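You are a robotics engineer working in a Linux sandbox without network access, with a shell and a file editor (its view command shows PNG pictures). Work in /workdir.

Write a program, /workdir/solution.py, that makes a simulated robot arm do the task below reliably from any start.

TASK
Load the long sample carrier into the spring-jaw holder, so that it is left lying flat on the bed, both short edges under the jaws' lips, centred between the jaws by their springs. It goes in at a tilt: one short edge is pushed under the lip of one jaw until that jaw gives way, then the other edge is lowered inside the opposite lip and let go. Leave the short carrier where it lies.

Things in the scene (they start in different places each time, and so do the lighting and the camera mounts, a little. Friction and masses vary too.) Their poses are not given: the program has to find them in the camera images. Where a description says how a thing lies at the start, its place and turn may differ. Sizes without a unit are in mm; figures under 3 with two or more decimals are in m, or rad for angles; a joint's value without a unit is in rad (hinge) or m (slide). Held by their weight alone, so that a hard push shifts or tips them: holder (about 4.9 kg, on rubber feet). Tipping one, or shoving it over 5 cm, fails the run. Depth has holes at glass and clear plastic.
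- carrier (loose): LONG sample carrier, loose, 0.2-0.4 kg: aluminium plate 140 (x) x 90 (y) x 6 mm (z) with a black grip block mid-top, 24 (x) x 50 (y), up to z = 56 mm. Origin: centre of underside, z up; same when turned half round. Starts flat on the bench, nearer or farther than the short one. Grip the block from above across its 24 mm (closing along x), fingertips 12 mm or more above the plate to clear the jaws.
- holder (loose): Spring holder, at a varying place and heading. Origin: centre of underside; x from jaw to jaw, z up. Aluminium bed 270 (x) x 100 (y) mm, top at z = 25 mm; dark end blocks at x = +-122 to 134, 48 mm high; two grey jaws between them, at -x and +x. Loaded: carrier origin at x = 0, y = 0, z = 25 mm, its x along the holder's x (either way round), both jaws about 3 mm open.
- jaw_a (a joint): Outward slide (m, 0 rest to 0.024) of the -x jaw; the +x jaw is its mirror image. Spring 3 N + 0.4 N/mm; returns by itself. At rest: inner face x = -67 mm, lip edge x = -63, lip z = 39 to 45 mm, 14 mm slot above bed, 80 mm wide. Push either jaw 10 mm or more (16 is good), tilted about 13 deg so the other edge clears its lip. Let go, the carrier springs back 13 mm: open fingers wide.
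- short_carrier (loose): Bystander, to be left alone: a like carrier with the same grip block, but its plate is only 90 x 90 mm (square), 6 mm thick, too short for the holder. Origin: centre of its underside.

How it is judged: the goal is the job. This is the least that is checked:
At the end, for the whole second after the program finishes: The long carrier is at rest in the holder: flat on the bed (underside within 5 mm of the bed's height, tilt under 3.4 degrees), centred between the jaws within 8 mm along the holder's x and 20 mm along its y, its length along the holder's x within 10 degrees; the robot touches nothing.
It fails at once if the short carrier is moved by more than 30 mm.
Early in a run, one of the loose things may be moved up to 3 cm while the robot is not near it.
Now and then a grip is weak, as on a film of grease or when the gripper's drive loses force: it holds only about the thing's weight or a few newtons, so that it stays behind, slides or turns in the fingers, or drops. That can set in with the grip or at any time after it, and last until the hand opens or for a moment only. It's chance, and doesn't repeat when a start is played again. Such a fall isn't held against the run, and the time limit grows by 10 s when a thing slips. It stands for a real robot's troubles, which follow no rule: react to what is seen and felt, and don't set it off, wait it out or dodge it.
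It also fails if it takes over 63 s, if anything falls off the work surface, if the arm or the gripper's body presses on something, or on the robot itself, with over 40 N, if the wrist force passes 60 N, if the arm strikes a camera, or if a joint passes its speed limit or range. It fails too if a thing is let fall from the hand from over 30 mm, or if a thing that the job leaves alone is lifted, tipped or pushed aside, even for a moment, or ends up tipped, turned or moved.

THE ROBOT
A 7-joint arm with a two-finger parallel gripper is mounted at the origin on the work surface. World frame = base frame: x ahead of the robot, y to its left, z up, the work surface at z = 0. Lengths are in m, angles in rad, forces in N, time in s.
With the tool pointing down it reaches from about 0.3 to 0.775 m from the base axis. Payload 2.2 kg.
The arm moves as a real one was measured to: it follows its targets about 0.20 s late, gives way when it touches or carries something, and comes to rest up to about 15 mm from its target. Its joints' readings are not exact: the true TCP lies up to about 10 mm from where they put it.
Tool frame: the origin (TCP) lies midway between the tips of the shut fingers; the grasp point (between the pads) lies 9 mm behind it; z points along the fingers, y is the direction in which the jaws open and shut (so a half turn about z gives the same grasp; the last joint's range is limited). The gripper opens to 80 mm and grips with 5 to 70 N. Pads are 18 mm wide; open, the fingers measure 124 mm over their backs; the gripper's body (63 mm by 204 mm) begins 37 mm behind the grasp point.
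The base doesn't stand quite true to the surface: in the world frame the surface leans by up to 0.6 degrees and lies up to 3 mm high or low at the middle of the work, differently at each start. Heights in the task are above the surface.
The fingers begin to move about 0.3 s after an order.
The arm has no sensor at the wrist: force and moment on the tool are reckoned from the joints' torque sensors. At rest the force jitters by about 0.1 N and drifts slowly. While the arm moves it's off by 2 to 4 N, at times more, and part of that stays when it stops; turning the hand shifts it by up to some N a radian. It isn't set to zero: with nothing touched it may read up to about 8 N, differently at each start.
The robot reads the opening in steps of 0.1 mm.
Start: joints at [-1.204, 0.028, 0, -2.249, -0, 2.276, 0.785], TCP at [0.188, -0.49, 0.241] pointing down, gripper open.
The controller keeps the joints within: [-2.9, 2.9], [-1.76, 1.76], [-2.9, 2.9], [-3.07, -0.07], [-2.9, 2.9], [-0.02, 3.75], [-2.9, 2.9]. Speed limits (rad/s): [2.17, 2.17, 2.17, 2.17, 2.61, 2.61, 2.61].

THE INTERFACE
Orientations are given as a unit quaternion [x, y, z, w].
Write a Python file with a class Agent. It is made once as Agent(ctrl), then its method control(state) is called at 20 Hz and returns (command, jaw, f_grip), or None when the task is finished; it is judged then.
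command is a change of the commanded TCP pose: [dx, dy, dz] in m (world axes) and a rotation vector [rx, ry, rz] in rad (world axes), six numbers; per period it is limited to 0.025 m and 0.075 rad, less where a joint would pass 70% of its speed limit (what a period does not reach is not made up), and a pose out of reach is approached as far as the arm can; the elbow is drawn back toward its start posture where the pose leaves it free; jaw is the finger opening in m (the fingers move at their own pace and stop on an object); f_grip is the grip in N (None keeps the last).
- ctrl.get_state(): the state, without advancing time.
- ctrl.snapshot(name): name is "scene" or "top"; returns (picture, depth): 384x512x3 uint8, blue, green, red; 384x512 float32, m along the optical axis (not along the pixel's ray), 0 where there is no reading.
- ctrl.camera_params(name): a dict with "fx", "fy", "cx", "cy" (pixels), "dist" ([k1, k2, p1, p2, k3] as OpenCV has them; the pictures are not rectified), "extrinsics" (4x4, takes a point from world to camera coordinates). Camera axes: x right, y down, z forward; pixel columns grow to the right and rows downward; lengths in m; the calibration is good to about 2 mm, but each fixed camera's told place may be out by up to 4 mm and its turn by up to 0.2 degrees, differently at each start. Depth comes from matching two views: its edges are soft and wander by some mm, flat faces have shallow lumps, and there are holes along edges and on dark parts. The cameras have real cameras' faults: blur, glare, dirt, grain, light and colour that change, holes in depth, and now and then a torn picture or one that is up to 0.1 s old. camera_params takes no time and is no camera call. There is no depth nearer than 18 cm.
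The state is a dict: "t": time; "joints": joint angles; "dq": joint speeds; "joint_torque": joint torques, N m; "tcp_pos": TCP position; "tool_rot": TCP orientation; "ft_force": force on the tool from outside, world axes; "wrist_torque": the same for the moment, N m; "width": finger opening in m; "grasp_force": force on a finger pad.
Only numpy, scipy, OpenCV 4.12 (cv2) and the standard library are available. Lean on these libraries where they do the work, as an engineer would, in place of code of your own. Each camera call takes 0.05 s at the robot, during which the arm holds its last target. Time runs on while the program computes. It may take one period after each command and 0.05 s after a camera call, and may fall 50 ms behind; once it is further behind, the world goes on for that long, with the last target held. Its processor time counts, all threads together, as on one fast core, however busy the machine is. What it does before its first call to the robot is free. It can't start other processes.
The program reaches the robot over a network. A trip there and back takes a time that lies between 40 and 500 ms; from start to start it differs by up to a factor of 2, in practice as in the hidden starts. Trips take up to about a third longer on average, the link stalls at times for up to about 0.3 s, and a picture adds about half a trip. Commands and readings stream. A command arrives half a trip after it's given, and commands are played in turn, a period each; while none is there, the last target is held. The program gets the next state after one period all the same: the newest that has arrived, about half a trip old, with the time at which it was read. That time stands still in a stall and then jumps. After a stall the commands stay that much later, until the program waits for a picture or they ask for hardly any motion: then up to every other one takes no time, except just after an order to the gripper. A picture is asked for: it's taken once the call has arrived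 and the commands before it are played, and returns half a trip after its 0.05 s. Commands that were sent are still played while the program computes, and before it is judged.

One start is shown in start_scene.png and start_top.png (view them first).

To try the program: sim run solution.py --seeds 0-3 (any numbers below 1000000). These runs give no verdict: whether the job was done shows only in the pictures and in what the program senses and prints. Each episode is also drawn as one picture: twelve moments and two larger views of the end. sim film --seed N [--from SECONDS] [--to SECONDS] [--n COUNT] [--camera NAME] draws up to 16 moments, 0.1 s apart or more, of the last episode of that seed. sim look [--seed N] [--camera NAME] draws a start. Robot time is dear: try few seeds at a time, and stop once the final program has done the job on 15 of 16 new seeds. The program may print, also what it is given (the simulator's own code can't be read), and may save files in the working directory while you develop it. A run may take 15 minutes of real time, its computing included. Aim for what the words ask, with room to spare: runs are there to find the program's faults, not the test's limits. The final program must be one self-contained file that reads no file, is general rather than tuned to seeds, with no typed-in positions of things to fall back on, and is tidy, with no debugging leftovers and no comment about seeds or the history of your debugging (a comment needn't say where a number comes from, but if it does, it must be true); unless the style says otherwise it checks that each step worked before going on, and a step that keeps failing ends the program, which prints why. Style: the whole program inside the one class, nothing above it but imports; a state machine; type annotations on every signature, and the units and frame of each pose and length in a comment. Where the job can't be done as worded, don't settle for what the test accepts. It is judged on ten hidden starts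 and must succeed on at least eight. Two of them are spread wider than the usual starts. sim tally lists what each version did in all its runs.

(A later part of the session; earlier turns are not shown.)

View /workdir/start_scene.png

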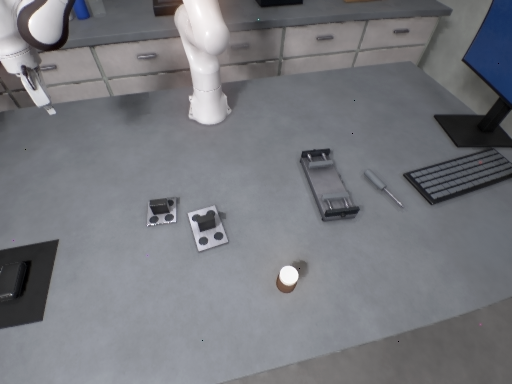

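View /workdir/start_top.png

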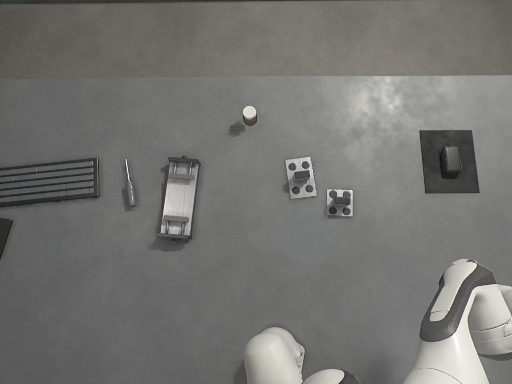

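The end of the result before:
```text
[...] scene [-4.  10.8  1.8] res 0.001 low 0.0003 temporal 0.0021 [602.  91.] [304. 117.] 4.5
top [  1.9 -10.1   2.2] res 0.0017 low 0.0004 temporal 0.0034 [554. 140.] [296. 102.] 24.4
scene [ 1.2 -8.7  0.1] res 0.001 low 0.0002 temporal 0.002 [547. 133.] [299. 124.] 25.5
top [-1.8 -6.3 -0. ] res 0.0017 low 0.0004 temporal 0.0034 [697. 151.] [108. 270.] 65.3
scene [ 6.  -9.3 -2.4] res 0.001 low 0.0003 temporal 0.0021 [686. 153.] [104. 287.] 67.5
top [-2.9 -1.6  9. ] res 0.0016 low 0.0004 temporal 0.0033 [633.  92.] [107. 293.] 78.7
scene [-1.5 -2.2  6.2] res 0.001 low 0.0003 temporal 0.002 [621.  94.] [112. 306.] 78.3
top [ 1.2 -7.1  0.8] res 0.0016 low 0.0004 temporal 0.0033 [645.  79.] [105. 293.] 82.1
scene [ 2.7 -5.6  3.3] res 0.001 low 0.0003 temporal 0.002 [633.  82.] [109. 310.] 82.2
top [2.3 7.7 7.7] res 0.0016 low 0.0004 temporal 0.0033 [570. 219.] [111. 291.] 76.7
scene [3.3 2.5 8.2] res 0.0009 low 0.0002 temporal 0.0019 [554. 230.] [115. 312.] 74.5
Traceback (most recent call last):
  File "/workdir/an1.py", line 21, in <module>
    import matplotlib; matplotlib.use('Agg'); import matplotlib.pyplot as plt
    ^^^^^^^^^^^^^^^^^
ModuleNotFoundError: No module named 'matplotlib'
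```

```bash
cd /workdir; sed -i '/^import matplotlib/,$d' an1.py; cat >> an1.py <<'E'
out=[]
for cam in A:
    P=np.vstack(A[cam]); im=np.full((330,1600,3),255,np.uint8)
    for x in range(-160,161,10): cv2.line(im,(800+5*x,0),(800+5*x,330),(210,210,210)); cv2.putText(im,str(x),(790+5*x,325),0,.35,0)
    for z in range(0,60,5): cv2.line(im,(0,290-5*z),(1600,290-5*z),(210,210,210))
    for p in P[(abs(P[:,0])<160)&(abs(P[:,1])<35)]: cv2.circle(im,(int(800+5*p[0]),int(290-5*p[2])),0,(120,0,0))
    out.append(im); im=np.zeros((660,1600,3),np.uint8); cm=cv2.applyColorMap(np.arange(256,dtype=np.uint8),cv2.COLORMAP_TURBO)[:,0]
    for p in P[(abs(P[:,0])<160)&(abs(P[:,1])<66)]: cv2.circle(im,(int(800+5*p[0]),int(330-5*p[1])),3,cm[int(np.clip(p[2]*5,0,255))].tolist(),-1)
    out.append(im)
cv2.imwrite('o.png',np.vstack(out))
E
python3 an1.py >/dev/null
```

View /workdir/o.png

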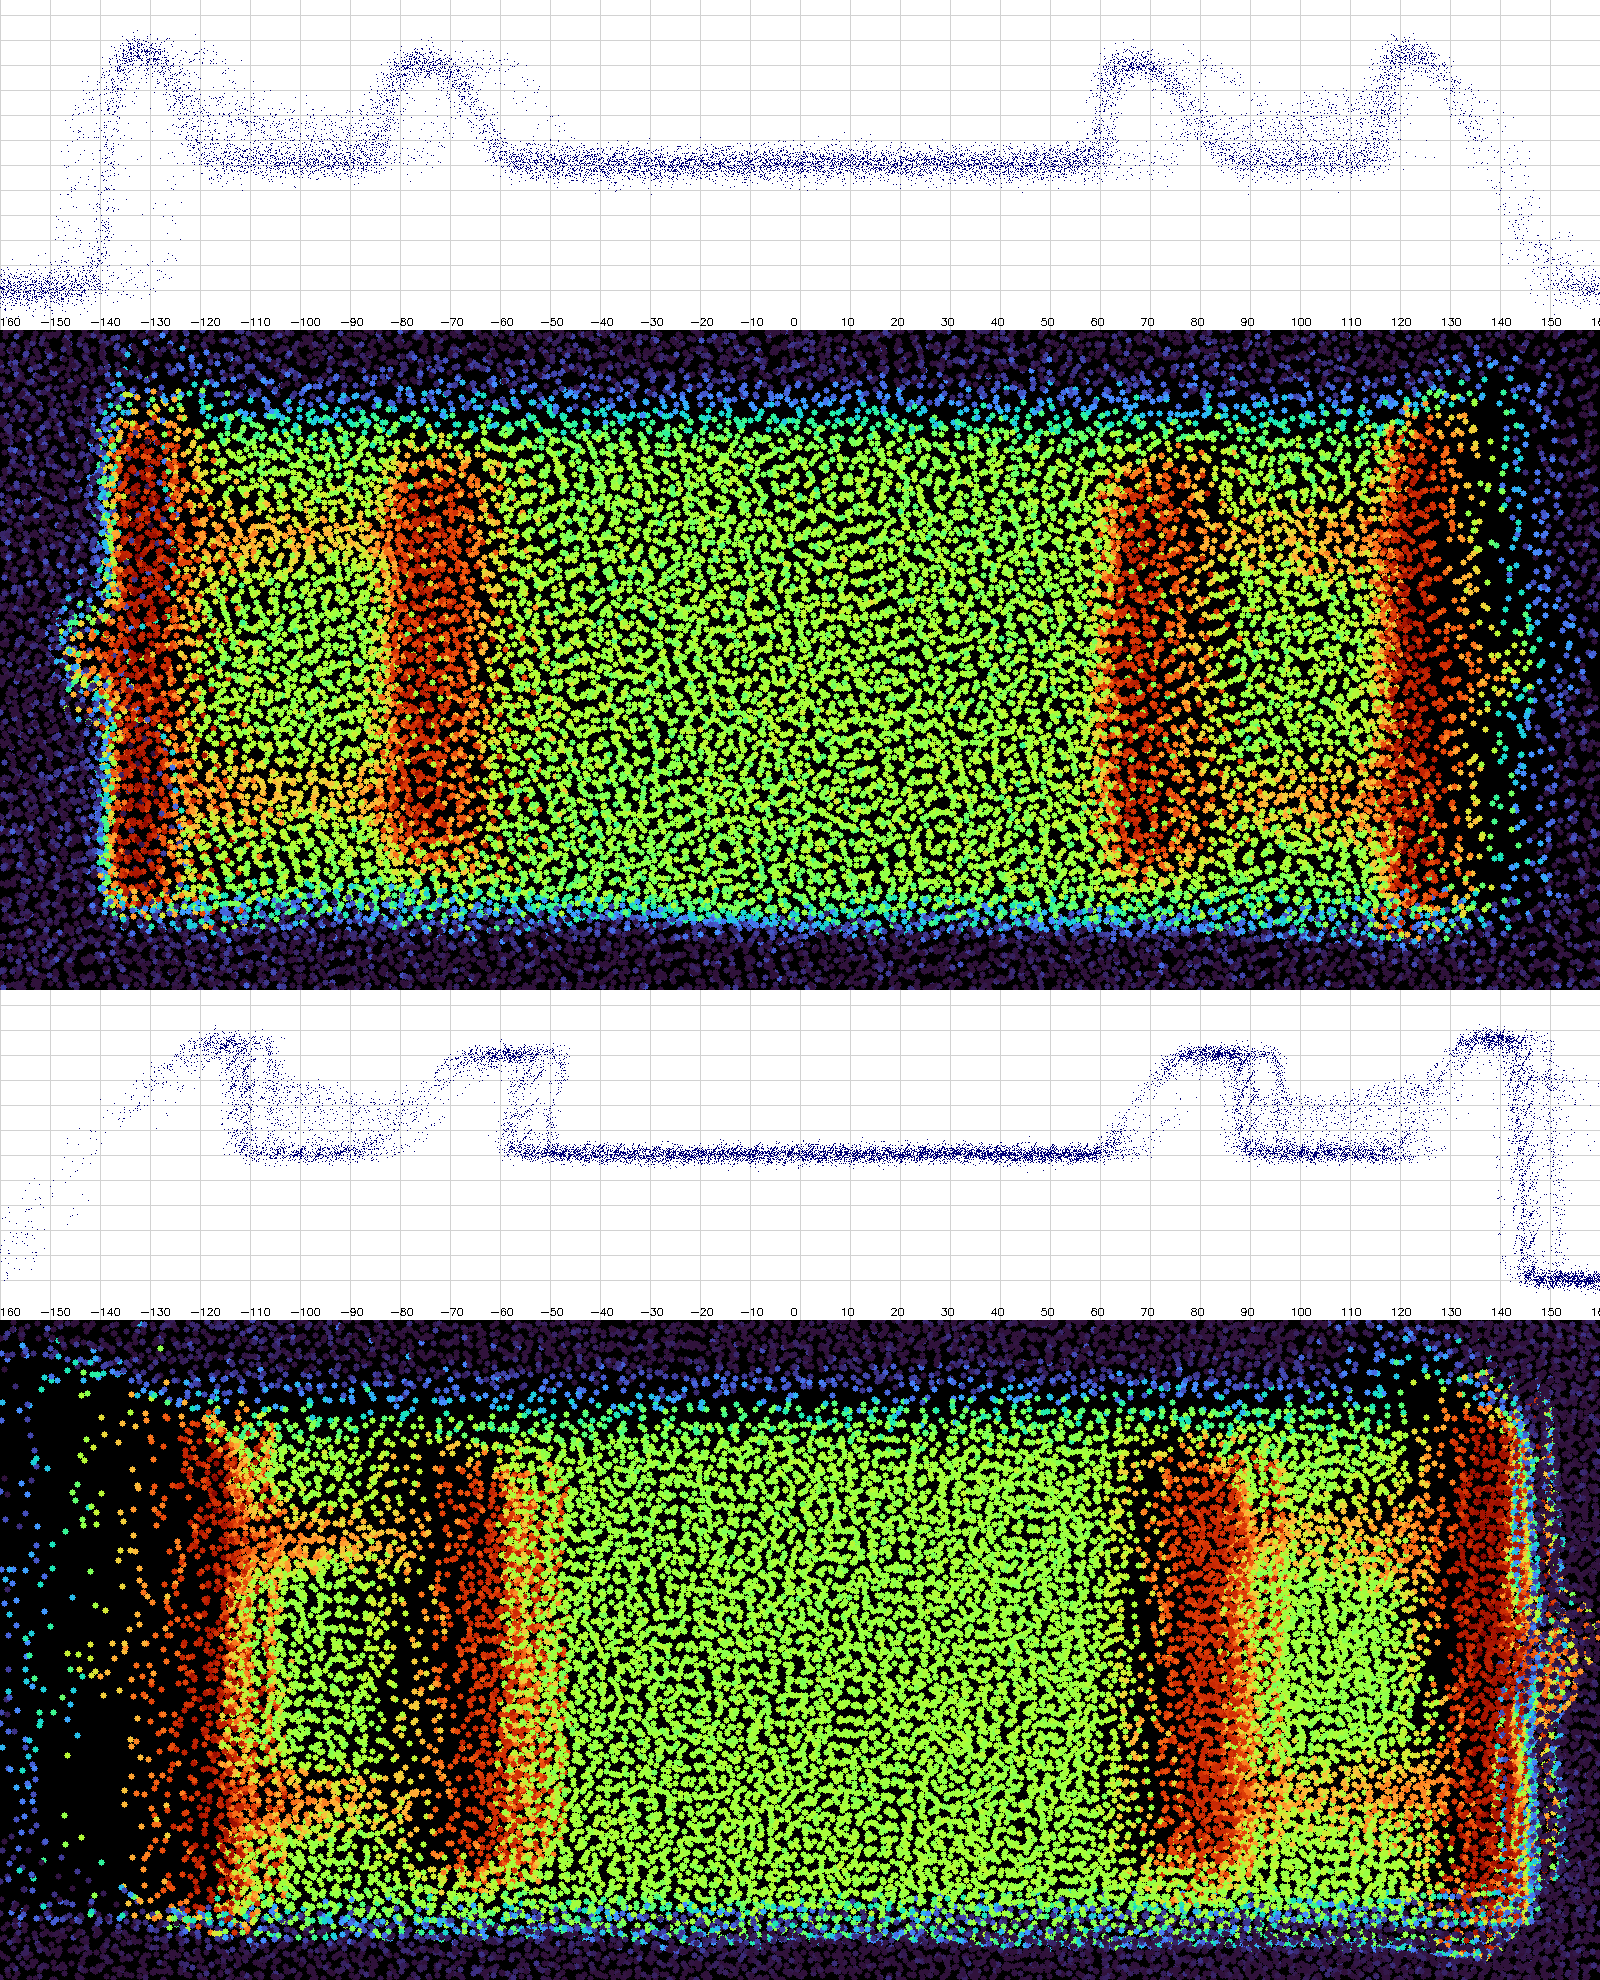

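```bash
cd /workdir; cat > per.py <<'E'
import numpy as np, cv2, pickle, glob, time
from scipy.optimize import least_squares
from scipy.spatial.transform import Rotation as Rot
def mirror(bs): return bs+[(-b[1],-b[0])+b[2:] for b in bs]
def holder(j=79,r=37,ew=50): return 1e-3*np.array([(-135,135,-50,50,0,25)]+mirror([(122,134,-ew,ew,25,48),(67,j,-40,40,25,45),(63,67,-40,40,39,45),(j,122,22,30,29,r),(j,122,-30,-22,29,r)]))
LONG=1e-3*np.array([(-70,70,-45,45,0,6),(-12,12,-25,25,6,56)]); SHORT=1e-3*np.array([(-45,45,-45,45,0,6),(-12,12,-25,25,6,56)])
def pose(p,rv=(0,0,0)):
    T=np.eye(4);T[:3,:3]=Rot.from_rotvec(rv).as_matrix();T[:3,3]=p;return T
class Cam:
    sig=1.0
    def __init__(s,p,dep):
        K=np.array([[p['fx'],0,p['cx']],[0,p['fy'],p['cy']],[0,0,1]]);s.K=K;s.dist=np.array(p['dist'])
        uv=np.dstack(np.meshgrid(np.arange(512.),np.arange(384.)))
        n=cv2.undistortPoints(uv.reshape(-1,1,2),K,s.dist).reshape(384,512,2); n=np.dstack([n,np.ones((384,512))])
        T=np.linalg.inv(p['extrinsics']); W=(n*dep[...,None])@T[:3,:3].T+T[:3,3]
        m=(dep>0)&(W[...,0]>.25)&(W[...,0]<.8)&(abs(W[...,1])<.45);s.m=m;k=m&(abs(W[...,2])<.02)
        B=np.dstack([np.ones_like(dep),W[...,0]-.5,W[...,1]])
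        for i in range(4):
            c=np.linalg.lstsq(B[k],W[...,2][k],rcond=None)[0]; h=W[...,2]-B@c; k=m&(abs(h)<.004)
        s.c=c
        T=pose((.5,0,0),(-c[2],c[1],0))@pose((-.5,0,-c[0]))@T; s.T=T
        s.rays=(n@T[:3,:3].T).astype(np.float32); s.eye=T[:3,3]; s.fine=cv2.resize(s.rays,None,fx=2,fy=2); s.dep=dep
    def cast(s,boxes,T,rays):
        o=((s.eye-T[:3,3])@T[:3,:3]).astype(np.float32); inv=1/(T[:3,:3].T.astype(np.float32)@rays.reshape(-1,3).T)
        out=np.full(inv.shape[1],np.inf,np.float32)
        for b in boxes.astype(np.float32):
            a=(b[::2]-o)[:,None]*inv; c=(b[1::2]-o)[:,None]*inv
            tn=np.minimum(a,c).max(0); tf=np.maximum(a,c).min(0)
            out=np.where((tn<tf)&(tn<out),tn,out)
        return out.reshape(rays.shape[:2])
    def roi(s,boxes,T,pad=6):
        P=np.array([[b[i],b[2+j],b[4+k]] for b in boxes for i in (0,1) for j in (0,1) for k in (0,1)])
        M=np.linalg.inv(s.T)@T; uv=cv2.projectPoints(P@M[:3,:3].T+M[:3,3],np.zeros(3),np.zeros(3),s.K,s.dist)[0][:,0]
        a=np.maximum(uv.min(0).astype(int)-pad,0); b=np.minimum(uv.max(0).astype(int)+pad,[512,384]); return a[0],b[0],a[1],b[1]
    def fit(s,boxes,T0,dof,others=(),sc=.003):
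        u0,u1,v0,v1=s.roi(boxes,T0); rays=s.fine[2*v0:2*v1,2*u0:2*u1]; D=s.dep[v0:v1,u0:u1]; ok=D>0
        bg=(-s.eye[2]/rays[...,2]).astype(np.float32)
        for b,T in others: bg=np.minimum(bg,s.cast(b,T,rays))
        def mk(x):
            v=np.zeros(6);v[dof]=x;return T0@pose(v[:3]*1e-3,v[3:]*.015)
        def img(x):
            z=cv2.resize(np.minimum(bg,s.cast(boxes,mk(x),rays)),None,fx=.5,fy=.5,interpolation=cv2.INTER_AREA)
            return cv2.GaussianBlur(z,(0,0),s.sig)-D
        f=lambda x: img(x)[ok].astype(float)
        jac=lambda x: np.array([(f(x+e)-f(x-e))/2 for e in np.eye(len(dof))]).T
        r=least_squares(f,np.zeros(len(dof)),jac,loss='soft_l1',f_scale=sc,max_nfev=15,xtol=1e-2,x_scale=10)
        s.res=np.where(ok,img(r.x),0)
        return mk(r.x),r.cost*2/ok.sum()*1e6
    def detect(s):
        W=s.eye+s.rays*s.dep[...,None];h=W[...,2]
        n,l,st,_=cv2.connectedComponentsWithStats((s.m&(h>.018)&(h<.06)).astype(np.uint8))
        i=1+np.argmax(st[1:,4])
        def rect(k):
            c,wh,a=cv2.minAreaRect(W[k][:,:2].astype(np.float32)); return c,wh,np.radians(a+(90 if wh[0]<wh[1] else 0))
        c,wh,a=rect((l==i)&(h>.04)); H=pose((*c,0),(0,0,a)); out=[]
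        for j in range(1,n):
            k=(l==j)&(h>.051)
            if j!=i and k.sum()>12:
                c,wh,a=rect(k)
                if max(wh)>.035: out.append(pose((*c,0),(0,0,a+np.pi/2)))
        return H,out
def show(T): return np.round(np.r_[T[:3,3]*1000,(np.degrees(np.arctan2(T[1,0],T[0,0]))+90)%180-90,np.degrees(T[2,:2])],1)
if __name__=='__main__':
  np.set_printoptions(suppress=True,linewidth=200); S=[];ims=[]
  for f in sorted(glob.glob('data/c_*.pkl')):
    d=pickle.load(open(f,'rb'))
    for cam in ('top','scene'):
        c=Cam(d[cam+'_p'],np.median([x[1] for x in d[cam]],0)); H,C=c.detect(); t=time.time()
        H,e=c.fit(holder(),H,[0,1,5]); print(cam,show(H),round(e,2),round(time.time()-t,2)); S.append((c,H))
        if cam=='scene': ims.append(cv2.resize(np.clip(128+c.res*10000,0,255).astype(np.uint8),(400,480),interpolation=0))
        for T in C:
            t=time.time();a,ea=c.fit(LONG,T,[0,1,2,3,4,5],[(holder(),H)]);b,eb=c.fit(SHORT,T,[0,1,5],[(holder(),H)])
            print('    ',show(a),round(ea,2),show(b),round(eb,2),round(time.time()-t,2))
  cv2.imwrite('o.png',np.vstack([np.hstack(ims[:4]),np.hstack(ims[4:])]))
  S=S[1::2]
  for sg in (.6,.8,1,1.2,1.5):
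    Cam.sig=sg; print(sg,np.mean([c.fit(holder(),H,[0,1,5])[1] for c,H in S]))
  Cam.sig=1
  for kw in [dict(j=j) for j in (75,77,79,81)]+[dict(r=r) for r in (34,39)]: print(kw,np.mean([c.fit(holder(**kw),H,[0,1,5])[1] for c,H in S]))
E
OMP_NUM_THREADS=1 python3 per.py
```

View /workdir/o.png

```text
top [612.6 195.2   0.  -26.1   0.    0. ] 4.16 0.06
     [617.5 -15.   -0.1  39.6  -0.1   0.1] 2.99 [617.3 -14.9   0.   38.3   0.    0. ] 5.67 0.04
     [ 482.1 -151.2   -2.8  -16.1    0.1   -0.1] 5.04 [ 482.  -150.8    0.   -16.1    0.     0. ] 4.07 0.02
scene [607.1 191.2   0.  -26.2   0.    0. ] 4.38 0.05
     [ 476.1 -152.5   -2.1  -14.    -0.5   -0.5] 5.68 [ 476.4 -152.5    0.   -15.2    0.     0. ] 3.63 0.02
     [612.3 -18.1   0.1  41.1   0.5  -0.3] 1.91 [612.6 -18.    0.   40.8   0.    0. ] 6.27 0.04
top [457.7 251.3   0.  -22.1   0.    0. ] 4.44 0.04
     [590.2 -59.1  -0.2  -8.7  -0.7   0.1] 3.55 [589.8 -58.9   0.   -8.5   0.    0. ] 7.27 0.01
     [ 452.8 -152.5   -2.1  -21.7    0.1    0.3] 4.69 [ 452.7 -152.4    0.   -21.4    0.     0. ] 3.07 0.02
scene [452.3 255.3   0.  -22.2   0.    0. ] 5.4 0.02
     [ 448.3 -149.4   -1.5  -22.9    0.1   -0.1] 6.04 [ 448.5 -149.3    0.   -21.2    0.     0. ] 3.99 0.02
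     [585.4 -56.3  -0.1  -8.4  -0.1   0.5] 3.1 [584.9 -56.2   0.   -7.8   0.    0. ] 7.81 0.02
top [612.3  81.1   0.    3.7   0.    0. ] 6.29 0.03
     [ 619.7 -309.5    0.1  -12.5   -0.2    0.1] 3.3 [ 619.5 -309.5    0.   -12.7    0.     0. ] 7.46 0.02
     [ 426.9 -164.3   -1.3   14.5    0.8   -0.1] 5.29 [ 427.3 -164.2    0.    14.2    0.     0. ] 3.71 0.03
scene [611.8  84.2   0.    4.5   0.    0. ] 4.68 0.08
     [ 427.6 -161.6   -1.5   10.9    0.1   -0.5] 4.99 [ 428.1 -161.7    0.     9.9    0.     0. ] 3.8 0.03
     [ 619.8 -307.4   -0.1  -13.     0.    -0.2] 2.5 [ 619.9 -307.3    0.   -12.7    0.     0. ] 7.53 0.03
top [549.2 137.8   0.   24.    0.    0. ] 4.45 0.05
     [ 581.7 -291.6   -0.3   12.1   -0.2   -0.4] 4.02 [ 581.3 -291.3    0.    12.3    0.     0. ] 8.68 0.02
     [ 412.5 -164.5   -1.6   16.6    1.     0.7] 5.05 [ 412.9 -163.9    0.    15.8    0.     0. ] 3.84 0.02
scene [556.6 129.2   0.   24.    0.    0. ] 3.23 0.1
     [ 419.6 -173.5   -1.8   11.5    0.3    0.8] 5.21 [ 420.3 -173.1    0.    10.8    0.     0. ] 3.69 0.04
     [ 590.5 -301.    -0.2   10.8    0.    -0.2] 2.25 [ 590.5 -301.1    0.    11.7    0.     0. ] 6.26 0.02
top [704.5 146.5   0.  -22.9   0.    0. ] 4.75 0.07
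     [ 655.1 -170.6    0.3   -9.7   -0.4   -0.6] 3.67 [ 655.2 -170.8    0.    -8.2    0.     0. ] 6.99 0.02
     [ 476.5 -194.6   -2.3   -4.3    0.3   -0.1] 5.4 [ 476.3 -194.5    0.    -3.7    0.     0. ] 3.78 0.02
scene [700.3 145.    0.  -22.5   0.    0. ] 4.19 0.07
     [ 471.3 -197.7   -1.3   -0.9    0.3   -0. ] 6.42 [ 472.1 -197.2    0.    -1.2    0.     0. ] 4.0 0.03
     [ 650.2 -173.1    0.1  -12.2    0.3    0.1] 2.29 [ 650.3 -173.1    0.   -12.5    0.     0. ] 7.43 0.03
top [629.8  90.4   0.  -11.6   0.    0. ] 5.26 0.03
     [ 645.6 -144.1   -2.1  -21.6   -0.1   -0.5] 4.9 [ 644.8 -144.1    0.   -22.1    0.     0. ] 3.48 0.03
     [484.4 -96.1   0.7 -18.4  -0.4  -0.7] 3.51 [484.1 -96.3   0.  -18.8   0.    0. ] 8.02 0.02
scene [629.3  89.2   0.  -11.4   0.    0. ] 4.52 0.05
     [484.6 -99.4   0.  -15.9  -0.4  -0.3] 3.23 [484.3 -99.3   0.  -13.6   0.    0. ] 8.47 0.02
     [ 645.9 -146.2   -2.1  -21.6   -0.4   -1.1] 4.32 [ 646.1 -146.6    0.   -21.5    0.     0. ] 2.39 0.02
top [640.8  78.1   0.   -7.2   0.    0. ] 5.1 0.02
     [ 795.1 -108.7   -2.7    7.    -0.    -1.5] 6.0 [ 794.2 -109.4    0.     6.2    0.     0. ] 4.8 0.02
     [ 541.5 -154.4    0.4  -19.5   -0.4    0.3] 2.97 [ 541.4 -154.2    0.   -19.4    0.     0. ] 6.6 0.03
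scene [643.5  78.4   0.   -6.7   0.    0. ] 6.0 0.09
     [ 543.3 -153.1    0.2  -20.7    0.    -0.6] 2.32 [ 542.9 -153.4    0.   -20.7    0.     0. ] 7.63 0.03
     [ 797.2 -107.6   -2.2    7.1   -0.1   -0.1] 3.79 [ 797.5 -107.7    0.     7.5    0.     0. ] 2.03 0.06
top [566.1 218.    0.  -14.7   0.    0. ] 4.47 0.07
     [642.9 -80.7  -0.9  27.1   0.8  -0.2] 3.57 [643.1 -80.7   0.   28.9   0.    0. ] 6.27 0.03
     [ 414.1 -166.8   -2.3   -9.     0.7   -0.2] 5.03 [ 414.3 -166.8    0.    -8.     0.     0. ] 3.66 0.02
scene [564.3 220.9   0.  -15.1   0.    0. ] 4.42 0.05
     [ 410.1 -163.1   -1.6   -6.4   -0.1    0.2] 6.63 [ 410.5 -162.7    0.    -4.8    0.     0. ] 4.4 0.04
     [641.  -75.9   0.1  25.2   0.    0. ] 1.6 [640.9 -76.    0.   24.8   0.    0. ] 5.86 0.03
0.6 3.6334878501236325
0.8 3.9683423364861605
1 4.590287142437353
1.2 5.430476933124341
1.5 6.971065185937643
{'j': 75} 5.135245835724565
{'j': 77} 4.740628732194493
{'j': 79} 4.590287142437353
{'j': 81} 4.779840400032146
{'r': 34} 4.656139567154295
{'r': 39} 4.650630845908573
```

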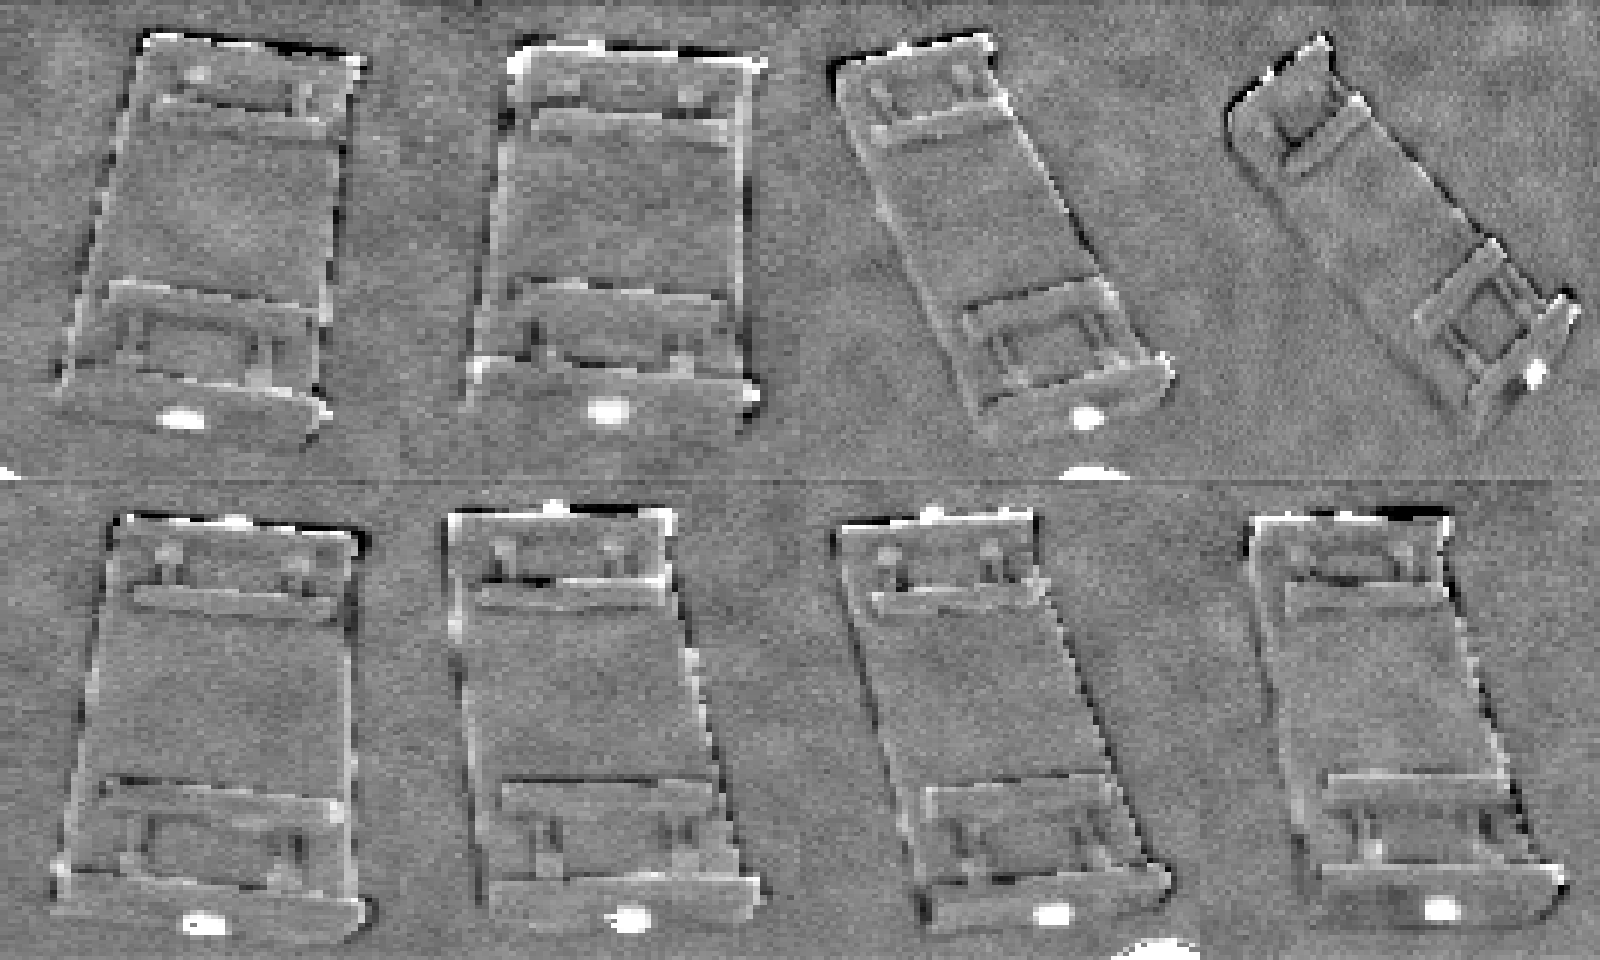

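```bash
cd /workdir; (sed '/^if __name__/,$d' per.py; cat <<'E'
class Agent:
    A=Rot.from_matrix([[0,1,0],[1,0,0],[0,0,-1]])
    def __init__(s,c):
        s.c=c;s.g=s.run();s.log=[];s.pics=[];s.jaw=.08;s.cmd=None;s.tag=''
    def meas(s): return np.r_[s.s['tcp_pos'],(Rot.from_quat(s.s['tool_rot'])*s.A).as_euler('xyz')]
    def control(s,st):
        s.s=st
        if s.cmd is None: s.cmd=s.meas()
        n=next(s.g,None)
        if n is None:
            pickle.dump((s.log,s.pics,s.c.camera_params('scene'),s.c.camera_params('top')),open('/workdir/data/e_%d.pkl'%(time.time()*1000),'wb'));return None
        d=np.r_[n[:3]-s.cmd[:3],(Rot.from_euler('xyz',n[3:])*Rot.from_euler('xyz',s.cmd[3:]).inv()).as_rotvec()];s.cmd=n
        s.log.append((s.tag,st,n,s.meas()))
        return d,s.jaw,60
    def mv(s,tag,p,T,hold):
        s.tag=tag;a=s.cmd.copy();n=int(T*20)
        for i in range(1,n+1): yield a+(np.array(p)-a)*(1-np.cos(np.pi*i/n))/2
        for i in range(int(hold*20)): yield s.cmd
    def look(s):
        f=[s.c.snapshot('scene') for i in range(3)];s.pics.append((s.tag,f,s.c.snapshot('top'),s.meas()));return Cam(s.c.camera_params('scene'),np.median([x[1] for x in f],0))
    def run(s):
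        c=s.look();H,C=c.detect();H,_=c.fit(holder(),H,[0,1,5])
        C=min((c.fit(LONG,T,[0,1,5]) for T in C),key=lambda r:r[1])[0]
        h=show(H);k=show(C);print(h,k);p=C[:3,3];y=np.radians(k[3])
        yield from s.mv('hover',[p[0],p[1],.11,0,0,y],3.2,1.2);s.look()
        for ax in (0,1,2):
            for i in range(3): yield from s.mv('step%d'%ax,s.cmd+.004*np.eye(6)[ax],.1,.5)
            yield from s.mv('back',s.cmd-.012*np.eye(6)[ax],.2,.6)
        e=s.meas()-s.cmd
        yield from s.mv('down',[p[0]-e[0],p[1]-e[1],.027,0,0,y],1.2,.8);s.look()
        s.jaw=0;yield from s.mv('close',s.cmd,.1,1.5);s.look()
        yield from s.mv('lift',s.cmd+[0,0,.09,0,0,0],1,.8);s.look()
        y=np.radians(h[3]);u=np.array([np.cos(y),np.sin(y),0,0,0,0]);p=H[:3,3]
        yield from s.mv('over',np.array([p[0],p[1],.11,0,-.25,y])+.02*u,2,1);s.look()
        e=s.meas()-s.cmd;e[2]=0
        yield from s.mv('low',s.cmd-e-[0,0,.025,0,0,0],.8,.8);s.look()
        yield from s.mv('touch',s.cmd-[0,0,.025,0,0,0],2,.8);s.look()
        yield from s.mv('push',s.cmd-.05*u,2.5,.8);s.look()
E
) > exp.py; sim run exp.py --seeds 0-1; ls pics data
```

```text
seed 0: ran (35.02 s, 0.23 s of it while the program computed)
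  peaks (forces smoothed over 0.04 s; joint_speed as a share of its limit): {'wrist_N': 10.7, 'joint_speed': 0.47}
  printed:
    [607.  191.4   0.  -26.1   0.    0. ] [612.6 -17.8   0.   40.3   0.    0. ]
seed 1: ran (35.14 s, 0.8 s of it while the program computed)
  peaks (forces smoothed over 0.04 s; joint_speed as a share of its limit): {'wrist_N': 11.35, 'joint_speed': 0.37}
  printed:
    [556.8 129.3   0.   24.1   0.    0. ] [ 590.6 -301.1    0.    11.2    0.     0. ]
seed 0 drawn, picture: /workdir/pics/film_10_0.png
seed 1 drawn, picture: /workdir/pics/film_10_1.png
2 run
data:
c_1799214656727.pkl
c_1799214656787.pkl
c_1799214656855.pkl
c_1799214657796.pkl
c_1799214661875.pkl
c_1799214662238.pkl
c_1799214662289.pkl
c_1799214663402.pkl
e_1799214873554.pkl
e_1799214875889.pkl

pics:
film_10_0.png
film_10_1.png
```

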